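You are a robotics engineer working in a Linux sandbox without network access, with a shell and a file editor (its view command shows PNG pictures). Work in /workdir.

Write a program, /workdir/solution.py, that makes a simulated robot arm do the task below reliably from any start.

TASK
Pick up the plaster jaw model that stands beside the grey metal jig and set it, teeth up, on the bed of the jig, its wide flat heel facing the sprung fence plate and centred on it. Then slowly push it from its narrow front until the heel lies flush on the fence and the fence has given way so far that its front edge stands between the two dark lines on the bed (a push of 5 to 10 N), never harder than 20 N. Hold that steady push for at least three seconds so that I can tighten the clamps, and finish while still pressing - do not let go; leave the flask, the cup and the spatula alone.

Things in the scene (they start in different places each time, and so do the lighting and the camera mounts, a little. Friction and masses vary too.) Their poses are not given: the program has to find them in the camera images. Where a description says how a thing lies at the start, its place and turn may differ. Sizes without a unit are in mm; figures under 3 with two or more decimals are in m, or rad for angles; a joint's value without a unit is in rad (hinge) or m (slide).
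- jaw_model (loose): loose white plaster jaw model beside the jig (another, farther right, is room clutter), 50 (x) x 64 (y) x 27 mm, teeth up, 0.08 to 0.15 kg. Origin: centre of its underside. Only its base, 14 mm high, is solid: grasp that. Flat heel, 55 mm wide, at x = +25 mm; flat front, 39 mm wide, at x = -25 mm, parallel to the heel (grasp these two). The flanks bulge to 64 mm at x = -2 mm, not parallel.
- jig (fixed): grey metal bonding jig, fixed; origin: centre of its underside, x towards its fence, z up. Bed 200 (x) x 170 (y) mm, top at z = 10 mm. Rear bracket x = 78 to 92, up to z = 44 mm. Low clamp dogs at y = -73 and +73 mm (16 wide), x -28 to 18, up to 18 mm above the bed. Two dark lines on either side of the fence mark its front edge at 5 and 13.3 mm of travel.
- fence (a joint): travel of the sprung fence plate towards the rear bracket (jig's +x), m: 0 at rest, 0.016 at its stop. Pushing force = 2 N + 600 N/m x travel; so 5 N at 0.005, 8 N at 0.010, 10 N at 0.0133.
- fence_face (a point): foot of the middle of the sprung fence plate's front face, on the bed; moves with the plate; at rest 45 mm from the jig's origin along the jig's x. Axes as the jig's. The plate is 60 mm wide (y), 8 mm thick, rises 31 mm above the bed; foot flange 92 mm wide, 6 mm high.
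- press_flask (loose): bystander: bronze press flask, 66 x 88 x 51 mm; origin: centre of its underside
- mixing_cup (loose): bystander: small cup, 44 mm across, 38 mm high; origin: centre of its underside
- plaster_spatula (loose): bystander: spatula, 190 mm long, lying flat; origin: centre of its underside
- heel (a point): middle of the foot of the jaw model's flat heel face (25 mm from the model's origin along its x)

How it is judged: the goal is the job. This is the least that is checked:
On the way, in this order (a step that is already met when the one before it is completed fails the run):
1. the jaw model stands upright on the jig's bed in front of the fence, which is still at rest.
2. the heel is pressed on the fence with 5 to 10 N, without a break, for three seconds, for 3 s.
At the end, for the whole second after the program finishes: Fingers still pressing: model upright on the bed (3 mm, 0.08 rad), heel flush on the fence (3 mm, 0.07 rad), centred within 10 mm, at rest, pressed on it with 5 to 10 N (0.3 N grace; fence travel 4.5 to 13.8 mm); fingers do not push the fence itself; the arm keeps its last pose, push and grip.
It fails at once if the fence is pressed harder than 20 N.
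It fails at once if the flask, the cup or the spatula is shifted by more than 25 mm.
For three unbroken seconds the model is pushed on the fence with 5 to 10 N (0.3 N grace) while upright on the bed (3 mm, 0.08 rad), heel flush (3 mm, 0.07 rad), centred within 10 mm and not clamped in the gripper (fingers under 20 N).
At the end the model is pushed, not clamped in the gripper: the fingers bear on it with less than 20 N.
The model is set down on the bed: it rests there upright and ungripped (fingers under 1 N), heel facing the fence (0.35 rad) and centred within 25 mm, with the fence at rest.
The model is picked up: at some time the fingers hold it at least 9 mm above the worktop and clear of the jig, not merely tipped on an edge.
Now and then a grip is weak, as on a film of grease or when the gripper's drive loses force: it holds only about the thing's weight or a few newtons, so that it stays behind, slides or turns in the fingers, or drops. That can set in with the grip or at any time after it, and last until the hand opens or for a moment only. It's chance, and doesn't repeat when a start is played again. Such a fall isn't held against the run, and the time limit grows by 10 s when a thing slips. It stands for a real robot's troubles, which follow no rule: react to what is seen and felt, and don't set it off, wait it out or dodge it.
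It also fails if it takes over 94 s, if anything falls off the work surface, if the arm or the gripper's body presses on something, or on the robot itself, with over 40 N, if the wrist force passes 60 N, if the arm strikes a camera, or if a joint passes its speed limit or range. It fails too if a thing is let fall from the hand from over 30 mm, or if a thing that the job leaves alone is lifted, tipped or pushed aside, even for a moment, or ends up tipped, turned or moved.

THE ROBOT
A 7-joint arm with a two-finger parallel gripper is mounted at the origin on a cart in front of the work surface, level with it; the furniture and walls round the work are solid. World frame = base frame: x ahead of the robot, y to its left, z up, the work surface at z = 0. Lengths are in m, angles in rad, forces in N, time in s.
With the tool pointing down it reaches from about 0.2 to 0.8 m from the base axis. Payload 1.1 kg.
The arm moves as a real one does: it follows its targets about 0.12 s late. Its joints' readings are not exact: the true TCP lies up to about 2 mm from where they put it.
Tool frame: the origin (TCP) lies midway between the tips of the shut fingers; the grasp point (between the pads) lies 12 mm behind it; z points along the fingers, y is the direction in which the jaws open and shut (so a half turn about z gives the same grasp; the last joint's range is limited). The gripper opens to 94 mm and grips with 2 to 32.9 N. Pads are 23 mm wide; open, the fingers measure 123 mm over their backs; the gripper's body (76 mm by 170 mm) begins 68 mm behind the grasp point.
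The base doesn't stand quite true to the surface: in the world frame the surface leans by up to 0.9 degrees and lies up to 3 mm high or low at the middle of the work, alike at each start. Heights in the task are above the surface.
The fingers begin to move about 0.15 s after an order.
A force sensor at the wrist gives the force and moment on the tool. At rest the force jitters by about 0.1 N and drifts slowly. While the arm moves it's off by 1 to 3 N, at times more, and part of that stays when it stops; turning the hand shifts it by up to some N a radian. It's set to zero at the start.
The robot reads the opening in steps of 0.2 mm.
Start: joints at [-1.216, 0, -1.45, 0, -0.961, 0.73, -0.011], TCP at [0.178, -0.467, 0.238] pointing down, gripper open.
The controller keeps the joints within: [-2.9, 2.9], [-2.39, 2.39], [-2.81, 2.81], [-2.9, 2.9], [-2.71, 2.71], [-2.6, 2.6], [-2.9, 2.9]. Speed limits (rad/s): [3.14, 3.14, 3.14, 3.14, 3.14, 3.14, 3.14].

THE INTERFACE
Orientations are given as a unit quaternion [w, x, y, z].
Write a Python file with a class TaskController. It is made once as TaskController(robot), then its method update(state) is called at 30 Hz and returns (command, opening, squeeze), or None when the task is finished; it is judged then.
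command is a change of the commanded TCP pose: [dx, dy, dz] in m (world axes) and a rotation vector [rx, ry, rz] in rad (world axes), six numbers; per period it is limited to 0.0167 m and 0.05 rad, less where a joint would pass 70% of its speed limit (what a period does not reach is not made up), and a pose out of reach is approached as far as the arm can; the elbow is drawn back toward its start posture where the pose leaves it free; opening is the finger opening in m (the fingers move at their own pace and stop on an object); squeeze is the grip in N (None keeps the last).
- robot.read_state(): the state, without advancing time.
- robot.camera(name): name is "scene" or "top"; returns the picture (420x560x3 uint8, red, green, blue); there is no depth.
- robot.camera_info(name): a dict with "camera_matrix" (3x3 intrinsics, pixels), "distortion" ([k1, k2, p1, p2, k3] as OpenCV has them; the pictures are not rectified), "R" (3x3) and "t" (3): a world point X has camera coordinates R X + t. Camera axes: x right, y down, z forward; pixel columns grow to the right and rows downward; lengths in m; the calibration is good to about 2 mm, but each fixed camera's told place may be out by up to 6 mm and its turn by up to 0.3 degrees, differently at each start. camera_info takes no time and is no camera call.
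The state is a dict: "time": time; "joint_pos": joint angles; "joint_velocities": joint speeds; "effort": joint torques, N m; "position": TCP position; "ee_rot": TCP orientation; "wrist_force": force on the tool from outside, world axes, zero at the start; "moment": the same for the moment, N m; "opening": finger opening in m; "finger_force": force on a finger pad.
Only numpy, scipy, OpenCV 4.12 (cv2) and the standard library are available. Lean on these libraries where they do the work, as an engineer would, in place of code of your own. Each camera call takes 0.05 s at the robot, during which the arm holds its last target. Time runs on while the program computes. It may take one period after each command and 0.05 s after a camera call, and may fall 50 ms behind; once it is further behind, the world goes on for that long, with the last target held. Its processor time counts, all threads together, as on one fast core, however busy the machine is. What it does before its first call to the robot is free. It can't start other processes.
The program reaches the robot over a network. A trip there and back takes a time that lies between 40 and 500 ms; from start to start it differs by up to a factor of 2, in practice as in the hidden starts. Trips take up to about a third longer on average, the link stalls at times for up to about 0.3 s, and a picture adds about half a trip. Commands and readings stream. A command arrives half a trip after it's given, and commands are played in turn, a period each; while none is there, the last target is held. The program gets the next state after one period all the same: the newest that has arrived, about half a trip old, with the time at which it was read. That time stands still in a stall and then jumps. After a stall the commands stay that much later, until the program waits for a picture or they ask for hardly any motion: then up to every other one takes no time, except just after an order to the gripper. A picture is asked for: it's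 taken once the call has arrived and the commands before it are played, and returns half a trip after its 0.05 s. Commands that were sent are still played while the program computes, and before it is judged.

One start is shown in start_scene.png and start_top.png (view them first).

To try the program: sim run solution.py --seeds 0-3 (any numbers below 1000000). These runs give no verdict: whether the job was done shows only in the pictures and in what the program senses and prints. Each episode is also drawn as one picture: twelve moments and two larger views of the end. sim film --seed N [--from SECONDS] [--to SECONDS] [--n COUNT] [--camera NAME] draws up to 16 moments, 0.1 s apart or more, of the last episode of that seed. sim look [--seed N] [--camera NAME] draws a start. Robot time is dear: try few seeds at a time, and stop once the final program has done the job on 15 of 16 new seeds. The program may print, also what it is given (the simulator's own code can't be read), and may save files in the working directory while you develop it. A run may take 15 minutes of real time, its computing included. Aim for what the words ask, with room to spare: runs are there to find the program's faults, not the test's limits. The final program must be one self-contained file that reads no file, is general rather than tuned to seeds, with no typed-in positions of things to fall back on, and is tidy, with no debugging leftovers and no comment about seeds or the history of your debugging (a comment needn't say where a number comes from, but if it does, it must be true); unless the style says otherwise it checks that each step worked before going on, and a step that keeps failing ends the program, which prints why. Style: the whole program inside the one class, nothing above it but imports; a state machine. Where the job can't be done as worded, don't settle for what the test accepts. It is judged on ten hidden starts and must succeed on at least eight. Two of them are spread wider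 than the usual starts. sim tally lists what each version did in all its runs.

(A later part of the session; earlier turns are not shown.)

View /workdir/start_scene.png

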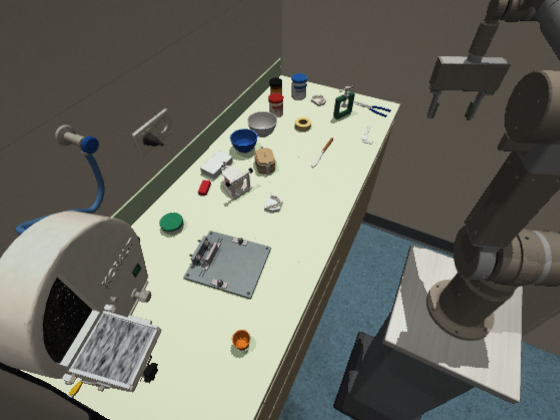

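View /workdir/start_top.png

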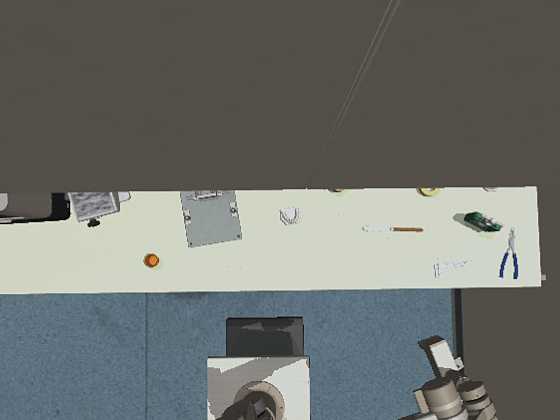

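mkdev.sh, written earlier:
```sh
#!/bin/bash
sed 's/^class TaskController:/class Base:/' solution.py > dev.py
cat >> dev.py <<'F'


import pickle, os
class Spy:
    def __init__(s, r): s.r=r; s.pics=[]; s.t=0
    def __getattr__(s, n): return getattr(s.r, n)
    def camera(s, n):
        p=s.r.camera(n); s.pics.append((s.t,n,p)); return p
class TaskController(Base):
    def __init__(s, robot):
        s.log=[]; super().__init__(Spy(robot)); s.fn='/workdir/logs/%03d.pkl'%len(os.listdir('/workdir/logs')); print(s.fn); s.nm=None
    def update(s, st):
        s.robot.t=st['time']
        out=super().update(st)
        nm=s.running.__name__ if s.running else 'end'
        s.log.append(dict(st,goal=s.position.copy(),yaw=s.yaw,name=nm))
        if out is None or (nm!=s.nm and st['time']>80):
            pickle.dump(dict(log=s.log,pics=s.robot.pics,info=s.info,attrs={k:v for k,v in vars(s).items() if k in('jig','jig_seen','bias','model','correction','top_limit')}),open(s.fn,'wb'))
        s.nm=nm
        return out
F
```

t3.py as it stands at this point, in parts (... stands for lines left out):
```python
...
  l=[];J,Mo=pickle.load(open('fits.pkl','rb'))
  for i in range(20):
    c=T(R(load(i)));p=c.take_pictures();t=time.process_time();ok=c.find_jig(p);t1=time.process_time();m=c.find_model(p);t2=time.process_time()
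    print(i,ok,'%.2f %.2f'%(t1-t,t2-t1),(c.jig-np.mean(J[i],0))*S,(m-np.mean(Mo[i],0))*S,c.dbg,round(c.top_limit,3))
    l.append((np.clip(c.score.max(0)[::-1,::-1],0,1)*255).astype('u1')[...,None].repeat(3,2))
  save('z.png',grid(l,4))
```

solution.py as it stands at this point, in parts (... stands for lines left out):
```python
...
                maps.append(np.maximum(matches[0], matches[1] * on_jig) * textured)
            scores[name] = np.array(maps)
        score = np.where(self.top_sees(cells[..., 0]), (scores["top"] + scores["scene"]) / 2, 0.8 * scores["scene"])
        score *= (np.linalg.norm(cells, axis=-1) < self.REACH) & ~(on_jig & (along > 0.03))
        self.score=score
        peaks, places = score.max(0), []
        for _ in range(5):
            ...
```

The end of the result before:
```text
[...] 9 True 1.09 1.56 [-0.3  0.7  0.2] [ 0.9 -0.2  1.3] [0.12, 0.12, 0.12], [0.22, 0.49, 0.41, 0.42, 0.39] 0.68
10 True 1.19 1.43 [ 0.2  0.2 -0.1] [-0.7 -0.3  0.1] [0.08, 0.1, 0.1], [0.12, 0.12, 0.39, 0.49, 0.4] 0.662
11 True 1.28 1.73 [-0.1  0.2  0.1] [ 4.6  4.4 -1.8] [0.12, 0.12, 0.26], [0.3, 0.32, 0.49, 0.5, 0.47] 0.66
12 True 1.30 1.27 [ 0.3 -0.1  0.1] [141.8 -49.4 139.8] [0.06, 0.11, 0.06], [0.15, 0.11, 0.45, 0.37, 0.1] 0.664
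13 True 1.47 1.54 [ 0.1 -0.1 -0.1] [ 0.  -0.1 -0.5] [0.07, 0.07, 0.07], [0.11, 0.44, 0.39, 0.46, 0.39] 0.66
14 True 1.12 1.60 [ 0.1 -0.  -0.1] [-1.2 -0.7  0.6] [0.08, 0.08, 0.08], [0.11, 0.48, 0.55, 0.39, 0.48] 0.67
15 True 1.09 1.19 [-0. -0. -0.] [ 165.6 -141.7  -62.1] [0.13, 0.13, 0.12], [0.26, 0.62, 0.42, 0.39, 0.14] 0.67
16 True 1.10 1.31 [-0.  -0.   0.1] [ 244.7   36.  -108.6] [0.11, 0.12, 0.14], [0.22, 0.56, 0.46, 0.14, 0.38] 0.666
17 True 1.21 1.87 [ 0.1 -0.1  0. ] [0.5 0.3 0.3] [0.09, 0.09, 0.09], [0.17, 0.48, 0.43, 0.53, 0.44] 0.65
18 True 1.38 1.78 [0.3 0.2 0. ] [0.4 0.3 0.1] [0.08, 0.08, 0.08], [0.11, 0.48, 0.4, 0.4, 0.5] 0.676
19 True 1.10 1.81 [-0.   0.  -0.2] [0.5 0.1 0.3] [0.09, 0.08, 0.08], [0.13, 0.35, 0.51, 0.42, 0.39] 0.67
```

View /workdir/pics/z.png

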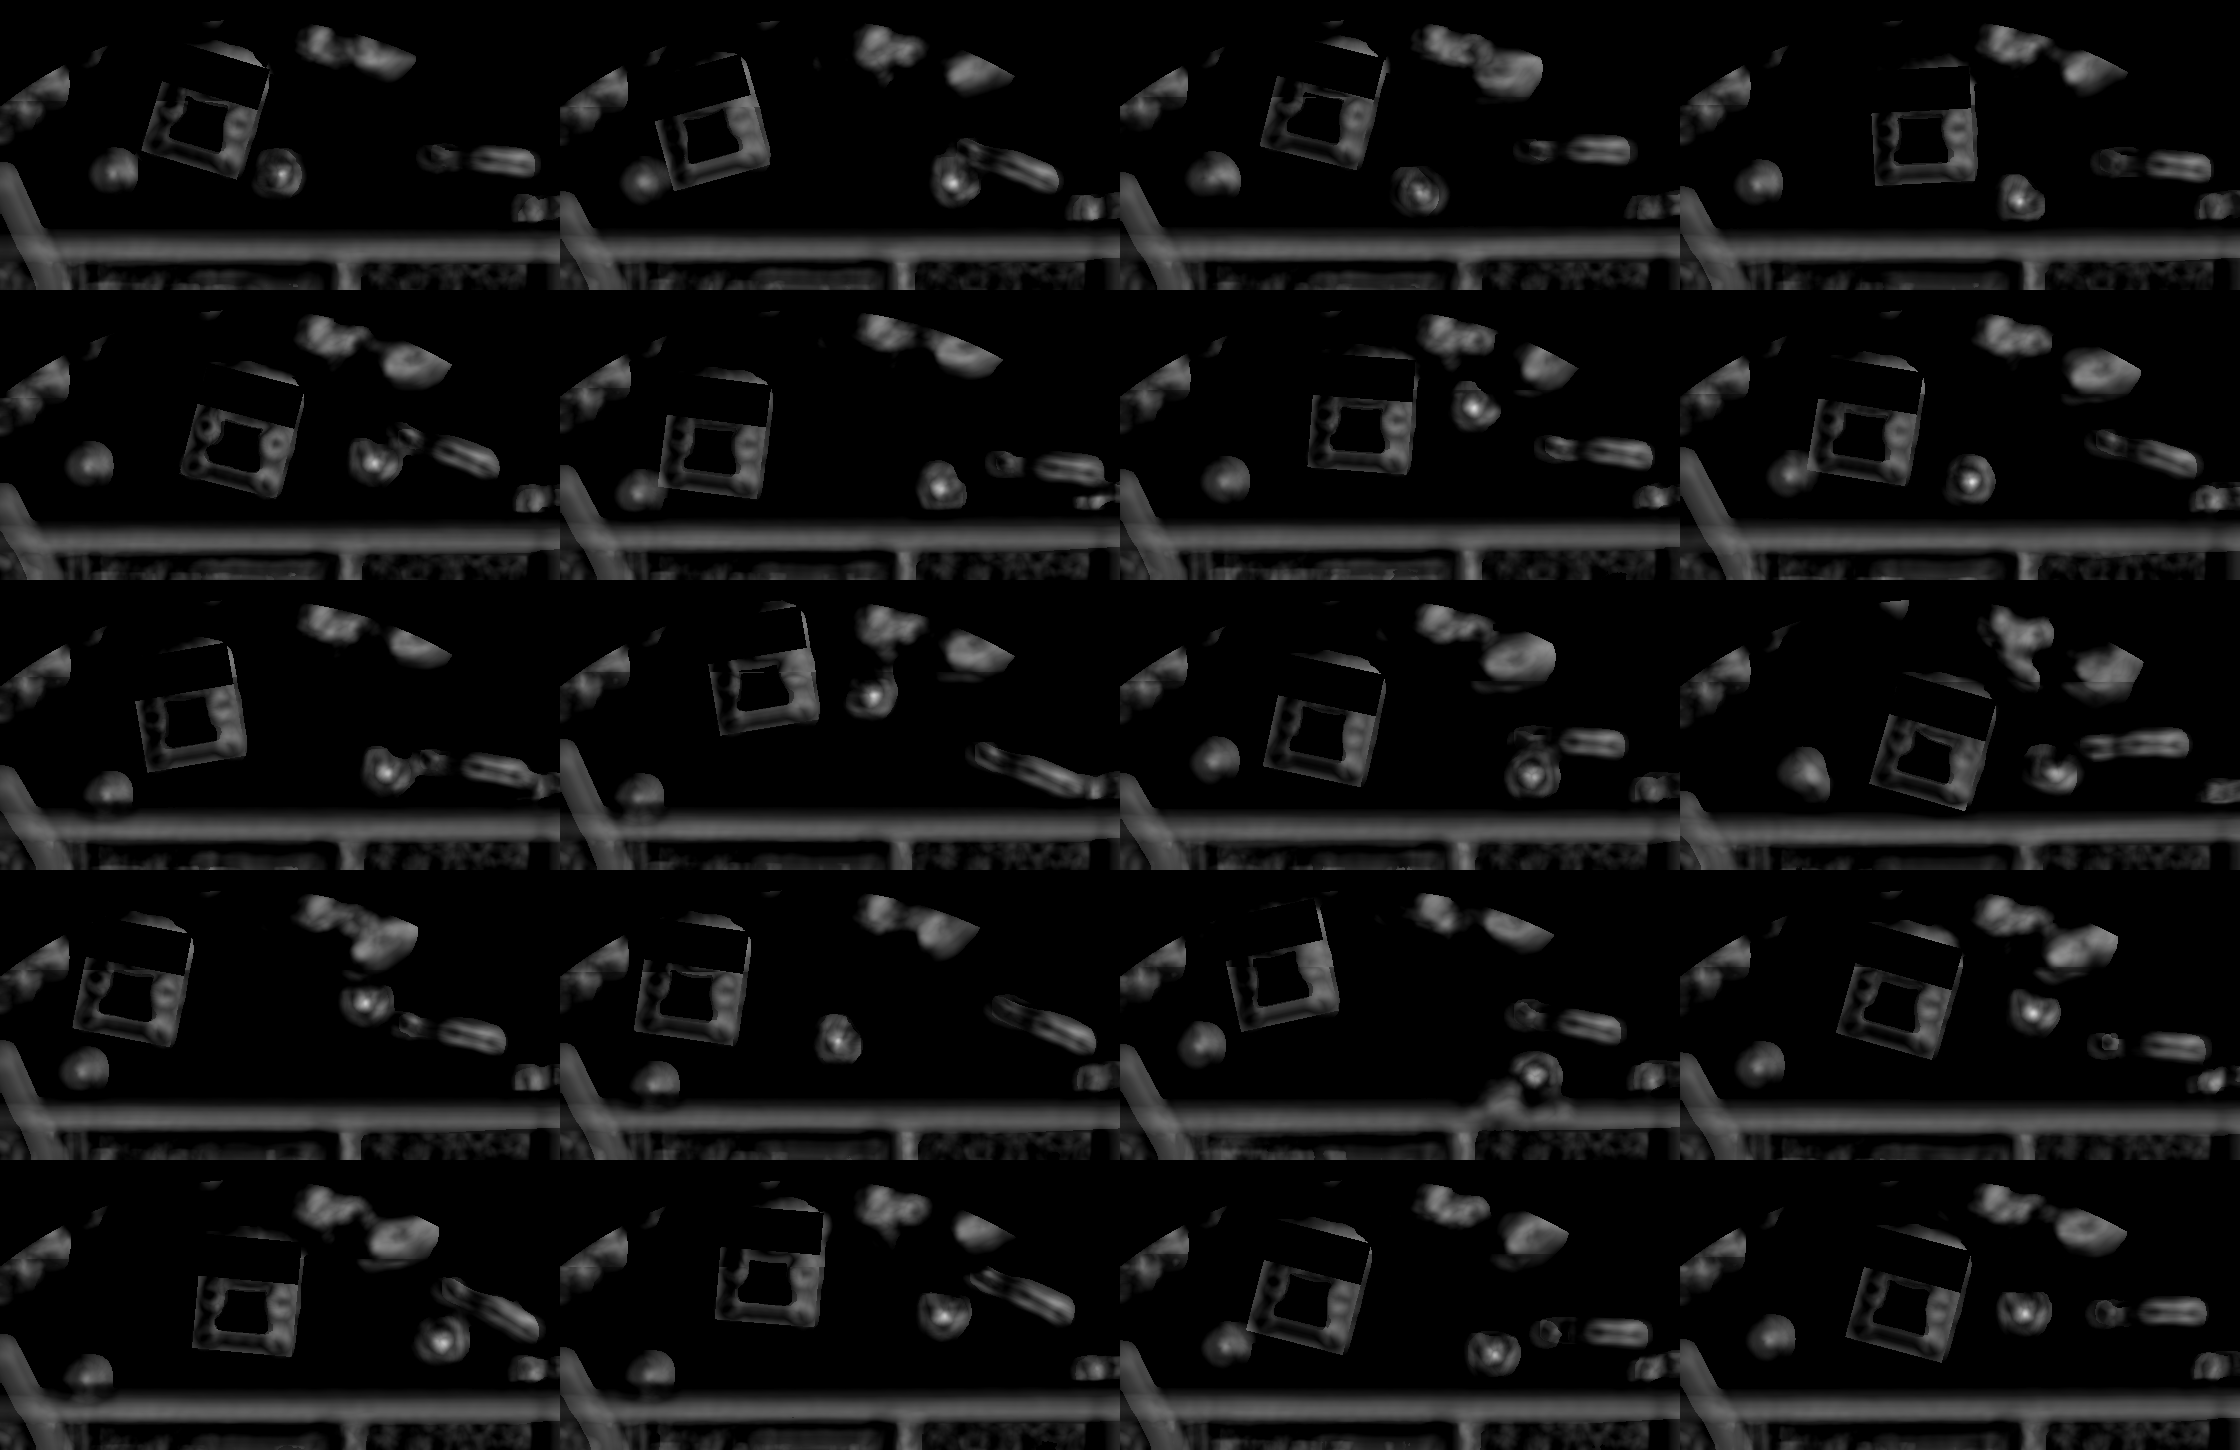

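```bash
cd /workdir; python3 - <<'E'
s=open('solution.py').read()
s=s.replace('''        score *= (np.linalg.norm(cells, axis=-1) < self.REACH) & ~(on_jig & (along > 0.03))
''','''        red, blue = (cv2.blur(self.plan_view("scene", pictures["scene"][..., [k]], plane, self.bias["scene"]), (9, 9))
                     for k in (0, 2))
        score *= blue > 0.72 * red    # plaster is white: rules out the flask, the cup and the spatula's handle
        score *= (np.linalg.norm(cells, axis=-1) < self.REACH) & ~(on_jig & (along > 0.03))
        self.hue=blue/(red+1)
''')
open('solution.py','w').write(s)
s=open('t3.py').read()
s=s.replace("round(c.top_limit,3)","round(float(c.hue[int((m[0]-.26)/.002),int((m[1]+.62)/.002)]),2),round(float(c.score.max()),2)")
open('t3.py','w').write(s)
E
export OMP_NUM_THREADS=1 OPENBLAS_NUM_THREADS=1; python3 t3.py | sed 's/np.float64//g;s/[()]//g'; ./mkdev.sh; sim run dev.py --seeds 0
```

```text
0 True 1.61 2.12 [-0.1 -0.1 -0. ] [0.4 0.1 0.3] [0.07, 0.07, 0.23], [0.1, 0.45, 0.29, 0.46, 0.53] 0.91 0.71
1 True 1.33 2.00 [-0.3 -0.   0. ] [ 0.5 -0.   0.1] [0.09, 0.09, 0.09], [0.18, 0.51, 0.47, 0.54, 0.39] 0.85 0.8
2 True 1.40 1.66 [0.6 0.  0.1] [ 269.1 -224.6  -40.4] [0.12, 0.12, 0.13], [0.21, 0.16, 0.52, 0.54, 0.4] 0.87 0.6
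3 True 1.46 2.02 [ 0.1 -0.   0. ] [ 0.  -0.2  0.5] [0.07, 0.07, 0.07], [0.14, 0.42, 0.47, 0.4, 0.45] 0.91 0.78
4 True 1.23 1.83 [ 0.2  0.  -0.1] [ 0.   0.3 -0.2] [0.17, 0.17, 0.3], [0.28, 0.52, 0.41, 0.47, 0.38] 1.03 0.77
5 True 1.50 1.96 [ 0.1 -0.  -0.1] [-0.7  0.6  0.4] [0.14, 0.15, 0.3], [0.26, 0.41, 0.73, 0.53, 0.49] 1.03 0.74
6 True 1.19 1.99 [ 0.   0.  -0.1] [ 0.6  0.3 -1. ] [0.12, 0.12, 0.12], [0.25, 0.4, 0.66, 0.44, 0.46] 1.01 0.85
7 True 1.51 1.99 [0.1 0.2 0.1] [-0.1  0.3 -0.1] [0.11, 0.11, 0.11], [0.18, 0.53, 0.57, 0.41, 0.39] 0.98 0.88
8 True 1.16 1.61 [-0.1  0.  -0. ] [ 233.7  314.  -124.9] [0.15, 0.16, 0.16], [0.27, 0.38, 0.38, 0.39, 0.27] 0.93 0.75
9 True 1.21 1.77 [-0.3  0.7  0.2] [ 0.9 -0.2  1.3] [0.12, 0.12, 0.12], [0.22, 0.49, 0.41, 0.39, 0.68] 1.0 0.8
10 True 1.30 1.54 [ 0.2  0.2 -0.1] [-0.7 -0.3  0.1] [0.08, 0.1, 0.1], [0.12, 0.12, 0.39, 0.49, 0.23] 0.86 0.65
11 True 1.58 1.95 [-0.1  0.2  0.1] [ 4.6  4.4 -1.8] [0.12, 0.12, 0.26], [0.3, 0.32, 0.5, 0.46, 0.47] 0.88 0.64
12 True 1.52 1.40 [ 0.3 -0.1  0.1] [-0.1 -0.  -1.4] [0.11, 0.14, 0.1], [0.15, 0.11, 0.45, 0.37, 0.4] 1.0 0.8
13 True 1.40 2.02 [ 0.1 -0.1 -0.1] [ 0.  -0.1 -0.5] [0.07, 0.07, 0.07], [0.11, 0.44, 0.39, 0.46, 0.54] 0.91 0.77
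14 True 1.10 1.81 [ 0.1 -0.  -0.1] [-1.2 -0.7  0.6] [0.08, 0.08, 0.08], [0.11, 0.48, 0.55, 0.39, 0.48] 0.88 0.6
15 True 1.12 1.30 [-0. -0. -0.] [ 165.6 -141.7  -62.1] [0.13, 0.13, 0.12], [0.26, 0.62, 0.42, 0.39, 0.14] 0.98 0.84
16 True 1.26 1.38 [-0.  -0.   0.1] [ 244.7   36.  -108.6] [0.11, 0.12, 0.14], [0.22, 0.56, 0.14, 0.44, 0.38] 0.93 0.77
17 True 1.27 1.62 [ 0.1 -0.1  0. ] [0.5 0.3 0.3] [0.09, 0.09, 0.09], [0.17, 0.48, 0.43, 0.53, 0.43] 0.89 0.78
18 True 1.24 1.59 [0.3 0.2 0. ] [0.4 0.3 0.1] [0.08, 0.08, 0.08], [0.11, 0.48, 0.4, 0.5, 0.43] 0.88 0.72
19 True 1.10 1.60 [-0.   0.  -0.2] [0.5 0.1 0.3] [0.09, 0.08, 0.08], [0.13, 0.35, 0.51, 0.28, 0.49] 0.88 0.8
seed 0: ran (49.93 s, 0.97 s of it while the program computed)
  peaks (forces smoothed over 0.04 s; joint_speed as a share of its limit): {'wrist_N': 48.1, 'joint_speed': 0.39}
  printed:
    /workdir/logs/000.pkl
    model [ 0.49010063 -0.06186275  0.99395333] -0.07985402958672949 -0.18076376208313233 1.2885434306972572 0.8583
    touched 0.0022462719297244305 9.325
    unsettled [-8.60803188e-05  3.40219836e-04  3.03917978e-03]
    set 0.011876655348947777 19.325
    model [ 0.60107876  0.09189725 -0.28866635] -0.018300546912046037 -0.0014053189459346236 0.0059237524613307 24.5583
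    corr -2.5961111316968248e-05 0.0018716476458673498
    bed 0.011539091161882007 32.0083
    unsettled [-8.28874584e-05  2.71194759e-04  3.03297439e-03]
seed 0 drawn, picture: /workdir/pics/film_21_0.png
1 run
```

View /workdir/pics/film_21_0.png

```bash
cd /workdir; python3 -c "import matplotlib" ; cat > pl.py <<'E'
import pickle,sys,numpy as np
np.set_printoptions(precision=1,suppress=True,linewidth=170,floatmode='fixed')
d=pickle.load(open('logs/%03d.pkl'%int(sys.argv[1]),'rb'));t0,t1,k=map(float,sys.argv[2:5])
j=d['attrs']['jig'];c,s=np.cos(j[2]),np.sin(j[2]);R=np.array([[c,-s,0],[s,c,0],[0,0,1]]);o=np.r_[j[:2],0]
for e in [e for e in d['log'] if t0<=e['time']<=t1][::int(k)]:
    print('%.2f %-8s'%(e['time'],e['name']),(e['goal']-o)@R*1000,(e['position']-o)@R*1000,'F',e['wrist_force']@R,'op %.1f ff %.1f'%(e['opening']*1000,e['finger_force']),e['joint_pos'] if len(sys.argv)>5 else '')
E
python3 pl.py 0 0 50 30 j; python3 pl.py 0 7 10.5 2;python3 pl.py 0 18 21 2; python3 pl.py 0 31 33 1
```

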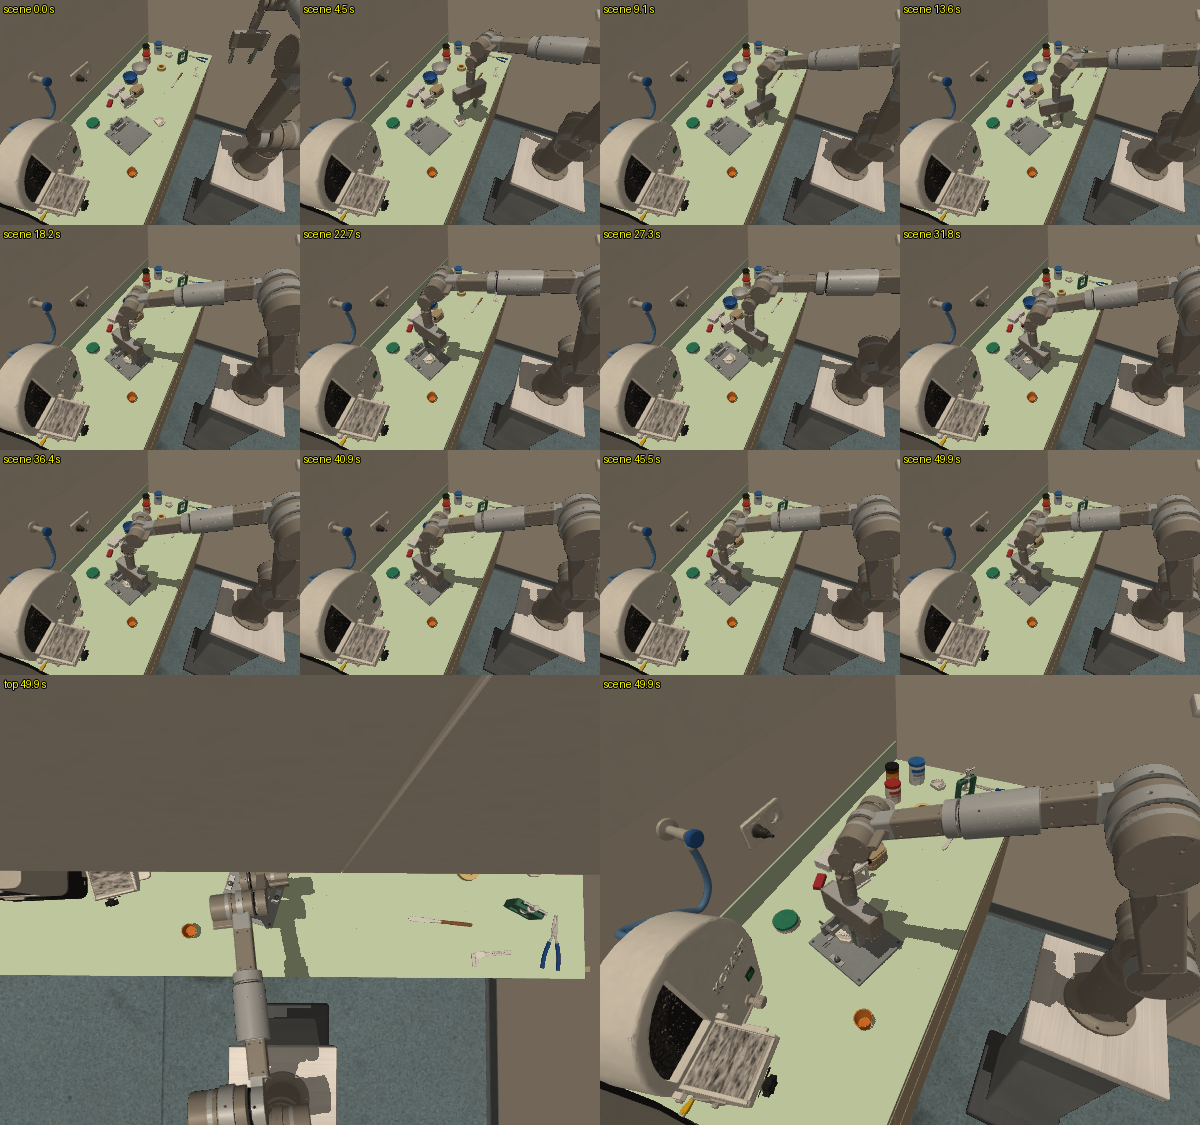

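```text
0.00 survey   [-260.7 -658.7  237.7] [-260.7 -658.7  237.7] F [0.0 0.0 0.0] op 93.9 ff 0.0 [-1.2  0.0 -1.5  0.0 -1.0  0.7 -0.0]
2.83 grasp    [-213.6 -534.1  195.3] [-238.8 -602.1  219.3] F [-0.5  0.2  0.2] op 74.1 ff 0.0 [-1.1 -0.1 -1.6  0.0 -1.0  0.7  0.0]
3.83 grasp    [-118.5 -282.9  109.8] [-150.7 -365.5  142.7] F [ 0.8 -0.0  0.3] op 74.1 ff 0.0 [-0.5 -0.2 -1.8  0.0 -1.0  0.5  0.3]
4.83 grasp    [ -79.9 -180.8   70.6] [ -83.7 -187.2   77.9] F [-0.3  0.0 -0.5] op 74.1 ff 0.0 [-0.1  0.1 -1.7  0.0 -0.9  0.5  0.4]
5.82 grasp    [ -79.9 -180.8   22.7] [ -79.6 -181.1   24.7] F [-0.3 -0.1  0.0] op 74.1 ff 0.0 [-0.1  0.1 -1.8 -0.0 -0.8  0.4  0.4]
6.83 grasp    [ -79.9 -180.8   16.7] [ -79.8 -181.1   19.7] F [-0.3 -0.0  0.1] op 74.1 ff 0.0 [-0.1  0.1 -1.8 -0.0 -0.8  0.4  0.4]
7.83 grasp    [ -79.9 -180.8    9.3] [ -79.7 -181.1   12.4] F [-0.4  0.1 -0.1] op 74.1 ff 0.0 [-0.1  0.2 -1.8 -0.0 -0.8  0.4  0.4]
8.82 grasp    [ -79.9 -180.8    2.3] [ -79.6 -181.1    5.4] F [-0.4 -0.1 -0.1] op 74.1 ff 0.0 [-0.1  0.2 -1.8 -0.0 -0.8  0.4  0.4]
9.82 grasp    [ -79.9 -180.8    5.2] [ -79.6 -181.1    2.2] F [-4.1 -1.6 15.3] op 73.9 ff 7.6 [-0.1  0.2 -1.8 -0.0 -0.8  0.4  0.4]
10.82 grasp    [ -79.9 -180.8    5.2] [ -79.7 -181.1    2.2] F [-1.9 -1.2 13.5] op 73.9 ff 6.6 [-0.1  0.2 -1.8 -0.0 -0.8  0.4  0.4]
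11.82 grasp    [ -79.9 -180.8    5.2] [ -79.6 -180.4    2.1] F [0.8 4.4 7.9] op 49.8 ff 26.3 [-0.1  0.2 -1.8  0.0 -0.8  0.4  0.4]
12.81 carry    [ -79.6 -176.8   29.0] [ -80.4 -180.7   24.5] F [-0.5  0.1 -0.6] op 49.8 ff 14.7 [-0.1  0.1 -1.8  0.0 -0.8  0.4  0.4]
13.81 carry    [-73.5 -74.7  29.0] [ -75.9 -123.1   34.0] F [-0.7 -0.9 -0.5] op 49.8 ff 14.7 [-0.0  0.2 -1.7  0.0 -0.8  0.5  1.0]
14.80 carry    [-60.1 -12.0  29.0] [-69.6 -21.9  34.2] F [ 0.3 -0.1 -0.5] op 49.8 ff 14.7 [ 0.1  0.3 -1.6  0.0 -0.8  0.5  2.0]
15.82 set_down [-20.0  -0.0  28.0] [-20.6   0.4  29.7] F [ 0.4  0.1 -1.0] op 49.8 ff 14.7 [ 0.1  0.4 -1.4 -0.0 -0.7  0.6  2.0]
16.82 set_down [-20.0  -0.0  23.0] [-18.8  -0.2  26.0] F [ 0.4  0.1 -0.6] op 49.8 ff 14.7 [ 0.1  0.4 -1.4 -0.0 -0.7  0.6  2.0]
17.82 set_down [-20.0  -0.0  18.3] [-19.5  -0.6  21.5] F [ 0.5 -0.0 -0.7] op 49.8 ff 14.7 [ 0.1  0.4 -1.4 -0.0 -0.7  0.6  2.0]
18.82 set_down [-20.0  -0.0  11.3] [-19.7  -0.6  14.5] F [ 0.3  0.1 -0.7] op 49.8 ff 14.7 [ 0.1  0.5 -1.4 -0.0 -0.7  0.6  2.0]
19.81 set_down [-20.0  -0.0  11.9] [-18.3   0.5  11.8] F [-0.1 -0.2  8.5] op 49.8 ff 14.7 [ 0.1  0.5 -1.4 -0.0 -0.7  0.5  2.0]
20.82 withdraw [-20.0  -0.0  11.9] [-26.7   0.5  12.6] F [-25.5   1.9  40.5] op 67.6 ff 20.3 [ 0.1  0.5 -1.4  0.0 -0.7  0.6  2.0]
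21.82 withdraw [-20.0  -0.0  92.5] [-20.9  -0.1  52.2] F [1.2 0.6 0.1] op 68.0 ff 0.0 [ 0.1  0.4 -1.4  0.0 -0.7  0.6  2.0]
22.82 withdraw [-117.5 -118.8  121.0] [-42.0 -27.1 102.2] F [ 1.0  1.0 -0.3] op 68.0 ff 0.0 [ 0.1  0.3 -1.4 -0.0 -0.8  0.6  2.0]
23.81 withdraw [-260.1 -292.7  159.0] [-204.7 -225.1  146.5] F [ 1.3  0.5 -0.3] op 68.0 ff 0.0 [-0.2 -0.4 -1.9 -0.0 -1.1  0.5  1.7]
25.80 approach [-252.5 -280.2  155.0] [-264.0 -298.0  160.8] F [0.2 0.0 0.0] op 68.0 ff 0.0 [-0.4 -0.6 -2.0 -0.0 -1.2  0.5  1.4]
26.80 approach [-113.5  -73.1   95.6] [-165.9 -151.2  115.5] F [-0.6 -0.6  0.3] op 0.4 ff 0.0 [-0.0 -0.2 -1.9 -0.0 -1.0  0.5  1.8]
27.79 approach [-65.3  -1.4  46.3] [-68.6  -7.4  76.6] F [0.5 0.6 0.1] op 0.4 ff 0.0 [ 0.2  0.3 -1.5 -0.0 -0.8  0.6  2.0]
28.79 approach [-65.3  -1.4  27.5] [-65.0  -1.6  29.6] F [0.5 0.1 0.1] op 0.4 ff 0.0 [ 0.2  0.3 -1.5 -0.0 -0.7  0.5  2.0]
29.80 approach [-65.3  -1.4  21.9] [-65.3  -1.7  24.8] F [0.2 0.1 0.1] op 0.4 ff 0.0 [ 0.2  0.3 -1.6 -0.0 -0.7  0.5  2.0]
30.79 approach [-65.3  -1.4  15.9] [-65.1  -1.6  19.1] F [0.3 0.2 0.3] op 0.4 ff 0.0 [ 0.2  0.3 -1.6 -0.0 -0.7  0.5  2.0]
31.80 approach [-65.3  -1.4   8.9] [-65.1  -1.6  12.1] F [ 0.5 -0.0  0.2] op 0.4 ff 0.0 [ 0.2  0.3 -1.6 -0.0 -0.7  0.5  2.0]
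32.79 approach [-65.3  -1.4  14.5] [-65.2  -1.6  11.5] F [-1.3 -0.7 10.9] op 0.4 ff 5.3 [ 0.2  0.3 -1.6 -0.0 -0.7  0.5  2.0]
33.77 approach [-65.3  -1.4  14.5] [-65.2  -1.6  11.5] F [-1.1 -0.6 10.8] op 0.4 ff 5.3 [ 0.2  0.3 -1.6 -0.0 -0.7  0.5  2.0]
35.12 push     [-60.6  -1.4  14.5] [-65.2  -1.6  11.6] F [0.7 0.1 3.5] op 0.4 ff 1.7 [ 0.2  0.3 -1.6 -0.0 -0.7  0.5  2.0]
36.12 push     [-47.9  -1.4  14.5] [-53.7  -2.0  15.2] F [ 0.1 -0.1  0.3] op 0.4 ff 0.1 [ 0.2  0.4 -1.5 -0.0 -0.7  0.5  2.0]
37.13 push     [-33.5  -1.4  14.5] [-37.8  -2.0  15.4] F [ 0.2 -0.2 -0.1] op 0.4 ff 0.1 [ 0.2  0.4 -1.5 -0.0 -0.7  0.5  2.0]
38.13 push     [-24.2  -1.4  14.5] [-26.1  -2.0  15.3] F [-0.1 -0.1  0.3] op 0.4 ff 0.1 [ 0.1  0.4 -1.4 -0.0 -0.7  0.5  2.0]
39.13 push     [-23.0  -1.4  14.5] [-22.7  -2.0  15.4] F [0.2 0.1 0.2] op 0.4 ff 0.1 [ 0.1  0.4 -1.4 -0.0 -0.7  0.5  2.0]
40.45 push     [-22.4  -1.4  14.5] [-22.6  -1.5  15.5] F [ 0.3  0.1 -0.0] op 0.4 ff 0.0 [ 0.1  0.4 -1.4 -0.0 -0.7  0.5  2.0]
41.45 push     [-18.6  -1.4  14.5] [-20.6  -1.8  15.3] F [-1.5 -0.2  1.3] op 0.4 ff 1.0 [ 0.1  0.4 -1.4 -0.0 -0.7  0.5  2.0]
42.46 push     [-12.8  -1.4  14.5] [-15.9  -1.9  15.3] F [-5.5  0.1  4.3] op 0.4 ff 3.0 [ 0.1  0.5 -1.4 -0.0 -0.7  0.6  2.0]
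43.44 push     [-7.8 -1.4 14.5] [-11.8  -1.9  15.4] F [-8.4  1.0  6.6] op 0.4 ff 4.4 [ 0.1  0.5 -1.4 -0.0 -0.7  0.6  2.0]
44.46 hold     [-6.8 -1.4 14.5] [-10.0  -1.9  15.4] F [-9.8  1.2  7.6] op 0.4 ff 5.1 [ 0.1  0.5 -1.4 -0.0 -0.7  0.6  2.0]
46.09 hold     [-6.8 -1.4 14.5] [-10.0  -1.9  15.4] F [-9.8  1.2  7.6] op 0.4 ff 5.1 [ 0.1  0.5 -1.4 -0.0 -0.7  0.6  2.0]
47.10 hold     [-6.8 -1.4 14.5] [-10.0  -1.9  15.4] F [-9.8  1.2  7.5] op 0.4 ff 5.1 [ 0.1  0.5 -1.4 -0.0 -0.7  0.6  2.0]
48.10 hold     [-6.8 -1.4 14.5] [-10.0  -1.9  15.4] F [-9.7  1.2  7.5] op 0.4 ff 5.1 [ 0.1  0.5 -1.4 -0.0 -0.7  0.6  2.0]
7.03 grasp    [ -79.9 -180.8   15.0] [ -79.6 -181.1   18.2] F [-0.4 -0.1  0.0] op 74.1 ff 0.0 
7.09 grasp    [ -79.9 -180.8   14.3] [ -79.7 -181.1   17.6] F [-0.7 -0.0  0.1] op 74.1 ff 0.0 
7.14 grasp    [ -79.9 -180.8   14.0] [ -79.7 -181.1   17.3] F [-0.5 -0.0  0.3] op 74.1 ff 0.0 
7.22 grasp    [ -79.9 -180.8   13.7] [ -79.6 -181.1   16.9] F [-0.5  0.0  0.2] op 74.1 ff 0.0 
7.28 grasp    [ -79.9 -180.8   13.3] [ -79.6 -181.0   16.5] F [-0.3  0.0  0.1] op 74.1 ff 0.0 
7.36 grasp    [ -79.9 -180.8   12.7] [ -79.6 -181.1   15.7] F [-0.3 -0.1  0.1] op 74.1 ff 0.0 
7.42 grasp    [ -79.9 -180.8   12.0] [ -79.7 -181.1   15.2] F [-0.6 -0.1 -0.0] op 74.1 ff 0.0 
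7.49 grasp    [ -79.9 -180.8   11.7] [ -79.7 -181.1   14.8] F [-0.4 -0.1  0.2] op 74.1 ff 0.0 
7.55 grasp    [ -79.9 -180.8   11.3] [ -79.6 -181.1   14.4] F [-0.3 -0.0  0.1] op 74.1 ff 0.0 
7.62 grasp    [ -79.9 -180.8   11.0] [ -79.6 -181.1   14.0] F [-0.4 -0.1  0.1] op 74.1 ff 0.0 
7.68 grasp    [ -79.9 -180.8   10.3] [ -79.6 -181.1   13.5] F [-0.5 -0.1  0.1] op 74.1 ff 0.0 
7.76 grasp    [ -79.9 -180.8    9.7] [ -79.6 -181.1   12.8] F [-0.4  0.1  0.1] op 74.1 ff 0.0 
7.83 grasp    [ -79.9 -180.8    9.3] [ -79.7 -181.1   12.4] F [-0.4  0.1 -0.1] op 74.1 ff 0.0 
7.88 grasp    [ -79.9 -180.8    9.0] [ -79.7 -181.1   12.0] F [-0.3 -0.1  0.2] op 74.1 ff 0.0 
7.95 grasp    [ -79.9 -180.8    8.7] [ -79.6 -181.1   11.7] F [-0.4  0.0  0.1] op 74.1 ff 0.0 
8.03 grasp    [ -79.9 -180.8    8.0] [ -79.6 -181.0   11.2] F [-0.3 -0.1 -0.0] op 74.1 ff 0.0 
8.08 grasp    [ -79.9 -180.8    7.7] [ -79.6 -181.1   10.7] F [-0.3  0.1  0.1] op 74.1 ff 0.0 
8.15 grasp    [ -79.9 -180.8    7.0] [ -79.7 -181.1   10.1] F [-0.5 -0.1  0.1] op 74.1 ff 0.0 
8.22 grasp    [ -79.9 -180.8    6.7] [ -79.7 -181.1    9.7] F [-0.4 -0.1  0.3] op 74.1 ff 0.0 
8.29 grasp    [ -79.9 -180.8    6.0] [ -79.6 -181.1    9.2] F [-0.3 -0.0  0.1] op 74.1 ff 0.0 
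8.36 grasp    [ -79.9 -180.8    5.7] [ -79.6 -181.1    8.7] F [-0.4 -0.5  0.2] op 74.1 ff 0.0 
8.43 grasp    [ -79.9 -180.8    5.0] [ -79.7 -181.1    8.2] F [-0.4 -0.2  0.2] op 74.1 ff 0.0 
8.49 grasp    [ -79.9 -180.8    4.7] [ -79.6 -181.1    7.7] F [-0.4 -0.1  0.2] op 74.1 ff 0.0 
8.56 grasp    [ -79.9 -180.8    4.0] [ -79.7 -181.1    7.3] F [-0.3 -0.1  0.2] op 74.1 ff 0.0 
8.62 grasp    [ -79.9 -180.8    3.7] [ -79.6 -181.1    6.8] F [-0.3 -0.4 -0.0] op 74.1 ff 0.0 
8.69 grasp    [ -79.9 -180.8    3.3] [ -79.6 -181.1    6.3] F [-0.5 -0.2  0.1] op 74.1 ff 0.0 
8.76 grasp    [ -79.9 -180.8    2.7] [ -79.6 -181.1    5.9] F [-0.2  0.1  0.2] op 74.1 ff 0.0 
8.82 grasp    [ -79.9 -180.8    2.3] [ -79.6 -181.1    5.4] F [-0.4 -0.1 -0.1] op 74.1 ff 0.0 
8.89 grasp    [ -79.9 -180.8    1.7] [ -79.6 -181.1    4.9] F [-0.5 -0.2  0.2] op 74.1 ff 0.0 
8.95 grasp    [ -79.9 -180.8    1.3] [ -79.6 -181.1    4.5] F [-0.7 -0.3  0.0] op 74.1 ff 0.0 
9.01 grasp    [ -79.9 -180.8    1.0] [ -79.6 -181.1    4.1] F [-0.4 -0.1  0.3] op 74.1 ff 0.0 
9.09 grasp    [ -79.9 -180.8    0.3] [ -79.6 -181.1    3.6] F [-0.6 -0.3  0.2] op 74.1 ff 0.0 
9.15 grasp    [ -79.9 -180.8   -0.0] [ -79.6 -181.1    3.2] F [-0.4 -0.2  0.2] op 74.1 ff 0.0 
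9.20 grasp    [ -79.9 -180.8   -0.3] [ -79.6 -181.1    2.8] F [-0.4 -0.3  0.0] op 74.1 ff 0.0 
9.29 grasp    [ -79.9 -180.8   -1.0] [ -79.7 -181.1    2.3] F [-1.2 -0.4  2.9] op 74.1 ff 1.3 
9.36 grasp    [ -79.9 -180.8   -0.4] [ -79.6 -181.1    2.3] F [-1.9 -0.7  6.6] op 74.1 ff 3.2 
9.43 grasp    [ -79.9 -180.8    1.2] [ -79.6 -181.1    2.2] F [-3.1 -1.1  9.5] op 73.9 ff 4.6 
9.45 grasp    [ -79.9 -180.8    3.1] [ -79.6 -181.1    2.2] F [-3.4 -1.2 10.6] op 73.9 ff 5.2 
9.55 grasp    [ -79.9 -180.8    4.6] [ -79.7 -181.1    2.2] F [-4.0 -1.5 14.3] op 73.9 ff 7.1 
9.62 grasp    [ -79.9 -180.8    5.2] [ -79.7 -181.1    2.2] F [-4.2 -1.6 15.4] op 73.9 ff 7.6 
9.68 grasp    [ -79.9 -180.8    5.2] [ -79.6 -181.0    2.2] F [-4.2 -1.6 15.3] op 73.9 ff 7.6 
9.76 grasp    [ -79.9 -180.8    5.2] [ -79.7 -181.1    2.2] F [-4.2 -1.7 15.4] op 73.9 ff 7.6 
9.82 grasp    [ -79.9 -180.8    5.2] [ -79.6 -181.1    2.2] F [-4.1 -1.6 15.3] op 73.9 ff 7.6 
9.89 grasp    [ -79.9 -180.8    5.2] [ -79.6 -181.1    2.2] F [-3.3 -1.5 14.4] op 73.9 ff 7.1 
9.95 grasp    [ -79.9 -180.8    5.2] [ -79.7 -181.1    2.2] F [-2.5 -1.2 14.0] op 73.9 ff 6.9 
10.01 grasp    [ -79.9 -180.8    5.2] [ -79.6 -181.1    2.2] F [-2.2 -1.2 13.7] op 73.9 ff 6.7 
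10.09 grasp    [ -79.9 -180.8    5.2] [ -79.7 -181.1    2.2] F [-2.1 -1.2 13.6] op 73.9 ff 6.7 
10.16 grasp    [ -79.9 -180.8    5.2] [ -79.7 -181.1    2.2] F [-2.0 -1.1 13.5] op 73.9 ff 6.7 
10.22 grasp    [ -79.9 -180.8    5.2] [ -79.7 -181.1    2.2] F [-2.0 -1.2 13.5] op 73.9 ff 6.6 
10.28 grasp    [ -79.9 -180.8    5.2] [ -79.7 -181.1    2.2] F [-1.9 -1.2 13.5] op 73.9 ff 6.6 
10.36 grasp    [ -79.9 -180.8    5.2] [ -79.7 -181.1    2.2] F [-1.9 -1.2 13.5] op 73.9 ff 6.6 
10.43 grasp    [ -79.9 -180.8    5.2] [ -79.7 -181.1    2.2] F [-1.8 -1.2 13.5] op 73.9 ff 6.6 
10.49 grasp    [ -79.9 -180.8    5.2] [ -79.7 -181.0    2.2] F [-2.0 -1.3 13.4] op 73.9 ff 6.6 
18.02 set_down [-20.0  -0.0  16.7] [-19.7  -0.6  19.9] F [ 0.2 -0.0 -0.9] op 49.8 ff 14.7 
18.09 set_down [-20.0  -0.0  16.7] [-19.6  -0.6  19.7] F [ 0.3 -0.1 -0.6] op 49.8 ff 14.7 
18.16 set_down [-20.0  -0.0  16.0] [-19.5  -0.6  19.2] F [ 0.4 -0.1 -0.7] op 49.8 ff 14.7 
18.21 set_down [-20.0  -0.0  15.7] [-19.5  -0.6  18.8] F [ 0.2 -0.2 -0.9] op 49.8 ff 14.7 
18.28 set_down [-20.0  -0.0  15.0] [-19.7  -0.6  18.1] F [ 0.6 -0.0 -0.8] op 49.8 ff 14.7 
18.35 set_down [-20.0  -0.0  14.3] [-19.7  -0.6  17.6] F [ 0.5 -0.1 -0.8] op 49.8 ff 14.7 
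18.42 set_down [-20.0  -0.0  14.0] [-19.7  -0.6  17.3] F [ 0.3 -0.1 -0.6] op 49.8 ff 14.7 
18.48 set_down [-20.0  -0.0  13.7] [-19.6  -0.6  16.9] F [ 0.5 -0.2 -0.8] op 49.8 ff 14.7 
18.55 set_down [-20.0  -0.0  13.3] [-19.6  -0.6  16.4] F [ 0.4 -0.1 -0.5] op 49.8 ff 14.7 
18.62 set_down [-20.0  -0.0  12.7] [-19.6  -0.6  15.9] F [ 0.3  0.0 -0.6] op 49.8 ff 14.7 
18.69 set_down [-20.0  -0.0  12.0] [-19.7  -0.6  15.3] F [ 0.3 -0.0 -0.8] op 49.8 ff 14.7 
18.76 set_down [-20.0  -0.0  11.7] [-19.7  -0.6  14.8] F [ 0.3 -0.0 -0.6] op 49.8 ff 14.7 
18.82 set_down [-20.0  -0.0  11.3] [-19.7  -0.6  14.5] F [ 0.3  0.1 -0.7] op 49.8 ff 14.7 
18.89 set_down [-20.0  -0.0  11.0] [-19.6  -0.6  14.1] F [ 0.5  0.0 -0.6] op 49.8 ff 14.7 
18.96 set_down [-20.0  -0.0  10.3] [-19.6  -0.6  13.5] F [ 0.5  0.0 -0.7] op 49.8 ff 14.7 
19.02 set_down [-20.0  -0.0   9.7] [-19.7  -0.6  12.9] F [ 0.4 -0.2 -0.9] op 49.8 ff 14.7 
19.08 set_down [-20.0  -0.0   9.3] [-19.7  -0.6  12.5] F [ 0.3 -0.1 -0.9] op 49.8 ff 14.7 
19.13 set_down [-20.0  -0.0   9.0] [-19.7  -0.6  12.3] F [ 0.5 -0.2 -0.5] op 49.8 ff 14.7 
19.22 set_down [-20.0  -0.0   9.0] [-19.6  -0.2  12.0] F [ 0.1 -0.1  1.0] op 49.8 ff 14.7 
19.27 set_down [-20.0  -0.0   8.7] [-19.3  -0.0  11.9] F [-0.4 -0.3  3.8] op 49.8 ff 15.6 
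19.36 set_down [-20.0  -0.0   9.1] [-18.8   0.2  11.9] F [-0.3 -0.4  4.9] op 49.8 ff 15.1 
19.43 set_down [-20.0  -0.0  10.3] [-18.5   0.4  11.8] F [-0.3 -0.2  6.5] op 49.8 ff 15.0 
19.49 set_down [-20.0  -0.0  11.4] [-18.3   0.4  11.8] F [-0.1 -0.4  7.6] op 49.8 ff 15.0 
19.56 set_down [-20.0  -0.0  11.9] [-18.3   0.5  11.8] F [-0.2 -0.3  8.6] op 49.8 ff 15.0 
19.62 set_down [-20.0  -0.0  11.9] [-18.3   0.5  11.8] F [-0.2 -0.3  8.6] op 49.8 ff 14.8 
19.69 set_down [-20.0  -0.0  11.9] [-18.3   0.5  11.8] F [-0.2 -0.3  8.6] op 49.8 ff 14.7 
19.76 set_down [-20.0  -0.0  11.9] [-18.3   0.5  11.8] F [-0.2 -0.2  8.4] op 49.8 ff 14.7 
19.81 set_down [-20.0  -0.0  11.9] [-18.3   0.5  11.8] F [-0.1 -0.2  8.5] op 49.8 ff 14.7 
19.88 withdraw [-20.0  -0.0  11.9] [-18.3   0.5  11.8] F [-0.3 -0.2  8.6] op 49.8 ff 14.7 
19.95 withdraw [-20.0  -0.0  11.9] [-18.3   0.5  11.8] F [-0.3 -0.3  8.6] op 49.8 ff 14.7 
20.02 withdraw [-20.0  -0.0  11.9] [-18.3   0.5  11.8] F [-0.2 -0.2  8.5] op 49.8 ff 14.7 
20.09 withdraw [-20.0  -0.0  11.9] [-18.3   0.5  11.8] F [-0.2 -0.3  8.5] op 49.8 ff 14.7 
20.16 withdraw [-20.0  -0.0  11.9] [-18.3   0.5  11.8] F [-0.2 -0.2  8.5] op 49.8 ff 14.7 
20.23 withdraw [-20.0  -0.0  11.9] [-18.3   0.5  11.8] F [-0.3 -0.2  8.5] op 49.8 ff 14.7 
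20.29 withdraw [-20.0  -0.0  11.9] [-18.3   0.5  11.8] F [-0.2 -0.3  8.5] op 49.8 ff 14.7 
20.36 withdraw [-20.0  -0.0  11.9] [-18.3   0.5  11.8] F [-0.3 -0.1  8.6] op 49.8 ff 14.7 
20.43 withdraw [-20.0  -0.0  11.9] [-18.3   0.4  11.8] F [-0.2 -0.4  8.4] op 49.8 ff 14.7 
20.49 withdraw [-20.0  -0.0  11.9] [-18.3   0.5  11.8] F [-0.3 -0.3  8.5] op 49.8 ff 14.7 
20.56 withdraw [-20.0  -0.0  11.9] [-20.7   0.4  11.9] F [-15.8   2.1  25.9] op 55.5 ff 13.1 
20.61 withdraw [-20.0  -0.0  11.9] [-24.3   0.5  12.3] F [-23.2   1.6  43.6] op 62.7 ff 22.0 
20.69 withdraw [-20.0  -0.0  11.9] [-26.3   0.5  12.6] F [-24.7   2.0  39.9] op 66.8 ff 20.1 
20.76 withdraw [-20.0  -0.0  11.9] [-26.6   0.5  12.6] F [-25.3   2.0  40.2] op 67.4 ff 20.2 
20.82 withdraw [-20.0  -0.0  11.9] [-26.7   0.5  12.6] F [-25.5   1.9  40.5] op 67.6 ff 20.3 
20.89 withdraw [-20.0  -0.0  11.9] [-26.7   0.5  12.6] F [-25.5   1.9  40.4] op 67.6 ff 20.3 
20.94 withdraw [-20.0  -0.0  11.9] [-26.8   0.5  12.6] F [-25.4   2.0  40.5] op 67.6 ff 20.3 
31.00 approach [-65.3  -1.4  14.5] [-65.2  -1.7  17.7] F [ 0.3 -0.1  0.3] op 0.4 ff 0.0 
31.03 approach [-65.3  -1.4  14.2] [-65.2  -1.6  17.5] F [ 0.3 -0.1  0.2] op 0.4 ff 0.0 
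31.05 approach [-65.3  -1.4  14.2] [-65.1  -1.6  17.4] F [0.3 0.1 0.1] op 0.4 ff 0.0 
31.08 approach [-65.3  -1.4  13.9] [-65.1  -1.6  17.2] F [ 0.5 -0.1  0.3] op 0.4 ff 0.0 
31.13 approach [-65.3  -1.4  13.5] [-65.2  -1.6  16.7] F [ 0.4 -0.2  0.2] op 0.4 ff 0.0 
31.17 approach [-65.3  -1.4  13.2] [-65.2  -1.6  16.5] F [ 0.4 -0.0  0.2] op 0.4 ff 0.0 
31.19 approach [-65.3  -1.4  13.2] [-65.2  -1.6  16.3] F [0.4 0.0 0.2] op 0.4 ff 0.0 
31.23 approach [-65.3  -1.4  12.9] [-65.2  -1.6  16.0] F [0.6 0.1 0.3] op 0.4 ff 0.0 
31.25 approach [-65.3  -1.4  12.5] [-65.2  -1.6  15.8] F [ 0.6  0.1 -0.1] op 0.4 ff 0.0 
31.30 approach [-65.3  -1.4  12.2] [-65.2  -1.6  15.4] F [0.4 0.2 0.2] op 0.4 ff 0.0 
31.32 approach [-65.3  -1.4  12.2] [-65.2  -1.7  15.3] F [ 0.5 -0.0  0.1] op 0.4 ff 0.0 
31.37 approach [-65.3  -1.4  11.9] [-65.2  -1.7  15.1] F [ 0.4 -0.1  0.2] op 0.4 ff 0.0 
31.38 approach [-65.3  -1.4  11.9] [-65.2  -1.7  15.0] F [ 0.5 -0.1  0.1] op 0.4 ff 0.0 
31.43 approach [-65.3  -1.4  11.5] [-65.1  -1.6  14.6] F [ 0.5 -0.2  0.2] op 0.4 ff 0.0 
31.47 approach [-65.3  -1.4  11.2] [-65.1  -1.6  14.4] F [0.2 0.1 0.3] op 0.4 ff 0.0 
31.50 approach [-65.3  -1.4  10.9] [-65.2  -1.6  14.1] F [0.3 0.1 0.3] op 0.4 ff 0.0 
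31.53 approach [-65.3  -1.4  10.9] [-65.2  -1.6  13.9] F [0.6 0.1 0.3] op 0.4 ff 0.0 
31.56 approach [-65.3  -1.4  10.5] [-65.2  -1.6  13.7] F [ 0.4 -0.0  0.2] op 0.4 ff 0.0 
31.60 approach [-65.3  -1.4  10.2] [-65.2  -1.6  13.4] F [ 0.4 -0.2  0.2] op 0.4 ff 0.0 
31.62 approach [-65.3  -1.4  10.2] [-65.2  -1.6  13.2] F [ 0.4 -0.1  0.2] op 0.4 ff 0.0 
31.67 approach [-65.3  -1.4   9.9] [-65.2  -1.7  12.9] F [0.4 0.0 0.2] op 0.4 ff 0.0 
31.70 approach [-65.3  -1.4   9.5] [-65.2  -1.7  12.7] F [0.4 0.1 0.2] op 0.4 ff 0.0 
31.73 approach [-65.3  -1.4   9.5] [-65.2  -1.6  12.6] F [0.3 0.0 0.2] op 0.4 ff 0.0 
31.76 approach [-65.3  -1.4   9.2] [-65.1  -1.6  12.3] F [0.3 0.2 0.4] op 0.4 ff 0.0 
31.80 approach [-65.3  -1.4   8.9] [-65.1  -1.6  12.1] F [ 0.5 -0.0  0.2] op 0.4 ff 0.0 
31.82 approach [-65.3  -1.4   8.9] [-65.1  -1.6  11.9] F [0.6 0.1 0.3] op 0.4 ff 0.0 
31.82 approach [-65.3  -1.4   8.9] [-65.1  -1.6  11.9] F [0.6 0.1 0.3] op 0.4 ff 0.0 
31.82 approach [-65.3  -1.4   8.9] [-65.1  -1.6  11.9] F [0.6 0.1 0.3] op 0.4 ff 0.0 
31.82 approach [-65.3  -1.4   8.9] [-65.1  -1.6  11.9] F [0.6 0.1 0.3] op 0.4 ff 0.0 
31.82 approach [-65.3  -1.4   8.9] [-65.1  -1.6  11.9] F [0.6 0.1 0.3] op 0.4 ff 0.0 
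31.99 approach [-65.3  -1.4   8.5] [-65.2  -1.7  11.5] F [-0.5 -0.5  4.7] op 0.4 ff 2.2 
32.01 approach [-65.3  -1.4   8.7] [-65.2  -1.6  11.5] F [-1.3 -0.7  5.4] op 0.4 ff 2.6 
32.07 approach [-65.3  -1.4   9.1] [-65.2  -1.6  11.5] F [-1.4 -0.8  5.5] op 0.4 ff 2.6 
32.09 approach [-65.3  -1.4   9.8] [-65.2  -1.7  11.5] F [-1.3 -0.8  5.4] op 0.4 ff 2.6 
32.13 approach [-65.3  -1.4  10.6] [-65.1  -1.6  11.6] F [-1.4 -0.8  5.5] op 0.4 ff 2.6 
32.16 approach [-65.3  -1.4  11.5] [-65.2  -1.6  11.5] F [-1.4 -0.8  5.6] op 0.4 ff 2.6 
32.20 approach [-65.3  -1.4  12.5] [-65.2  -1.6  11.5] F [-2.1 -1.1  9.7] op 0.4 ff 4.8 
32.23 approach [-65.3  -1.4  13.3] [-65.1  -1.6  11.5] F [-2.6 -1.3 11.9] op 0.4 ff 5.9 
32.26 approach [-65.3  -1.4  14.0] [-65.2  -1.6  11.5] F [-2.5 -1.3 12.0] op 0.4 ff 5.9 
32.28 approach [-65.3  -1.4  14.4] [-65.2  -1.6  11.5] F [-2.4 -1.2 12.0] op 0.4 ff 5.9 
32.33 approach [-65.3  -1.4  14.5] [-65.2  -1.6  11.5] F [-2.6 -1.3 12.1] op 0.4 ff 5.9 
32.36 approach [-65.3  -1.4  14.5] [-65.2  -1.6  11.5] F [-2.4 -1.3 12.0] op 0.4 ff 5.9 
32.40 approach [-65.3  -1.4  14.5] [-65.1  -1.7  11.5] F [-2.6 -1.2 12.0] op 0.4 ff 5.9 
32.43 approach [-65.3  -1.4  14.5] [-65.2  -1.6  11.5] F [-2.5 -1.3 11.9] op 0.4 ff 5.9 
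32.45 approach [-65.3  -1.4  14.5] [-65.2  -1.6  11.5] F [-2.5 -1.3 11.9] op 0.4 ff 5.9 
32.48 approach [-65.3  -1.4  14.5] [-65.2  -1.6  11.5] F [-2.5 -1.3 12.1] op 0.4 ff 5.9 
32.52 approach [-65.3  -1.4  14.5] [-65.2  -1.6  11.5] F [-2.6 -1.2 12.0] op 0.4 ff 5.9 
32.54 approach [-65.3  -1.4  14.5] [-65.2  -1.6  11.5] F [-2.6 -1.2 12.1] op 0.4 ff 5.9 
32.60 approach [-65.3  -1.4  14.5] [-65.2  -1.6  11.5] F [-1.8 -0.9 11.4] op 0.4 ff 5.6 
32.62 approach [-65.3  -1.4  14.5] [-65.2  -1.6  11.5] F [-1.7 -0.8 11.1] op 0.4 ff 5.5 
32.67 approach [-65.3  -1.4  14.5] [-65.2  -1.6  11.5] F [-1.3 -0.7 10.9] op 0.4 ff 5.4 
32.70 approach [-65.3  -1.4  14.5] [-65.2  -1.6  11.5] F [-1.2 -0.7 10.9] op 0.4 ff 5.3 
32.73 approach [-65.3  -1.4  14.5] [-65.2  -1.6  11.5] F [-1.2 -0.7 10.9] op 0.4 ff 5.3 
32.75 approach [-65.3  -1.4  14.5] [-65.2  -1.7  11.5] F [-1.1 -0.7 10.9] op 0.4 ff 5.3 
32.79 approach [-65.3  -1.4  14.5] [-65.2  -1.6  11.5] F [-1.3 -0.7 10.9] op 0.4 ff 5.3 
32.83 approach [-65.3  -1.4  14.5] [-65.2  -1.6  11.5] F [-1.1 -0.7 10.9] op 0.4 ff 5.3 
32.87 approach [-65.3  -1.4  14.5] [-65.2  -1.6  11.5] F [-1.0 -0.6 10.9] op 0.4 ff 5.3 
32.90 approach [-65.3  -1.4  14.5] [-65.2  -1.6  11.5] F [-1.2 -0.6 10.8] op 0.4 ff 5.3 
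32.93 approach [-65.3  -1.4  14.5] [-65.2  -1.6  11.5] F [-1.1 -0.7 10.9] op 0.4 ff 5.3 
32.97 approach [-65.3  -1.4  14.5] [-65.2  -1.6  11.5] F [-1.1 -0.7 10.7] op 0.4 ff 5.3 
33.00 approach [-65.3  -1.4  14.5] [-65.2  -1.6  11.5] F [-1.1 -0.6 10.9] op 0.4 ff 5.3 
Traceback (most recent call last):
  File "<string>", line 1, in <module>
    import matplotlib
ModuleNotFoundError: No module named 'matplotlib'
```

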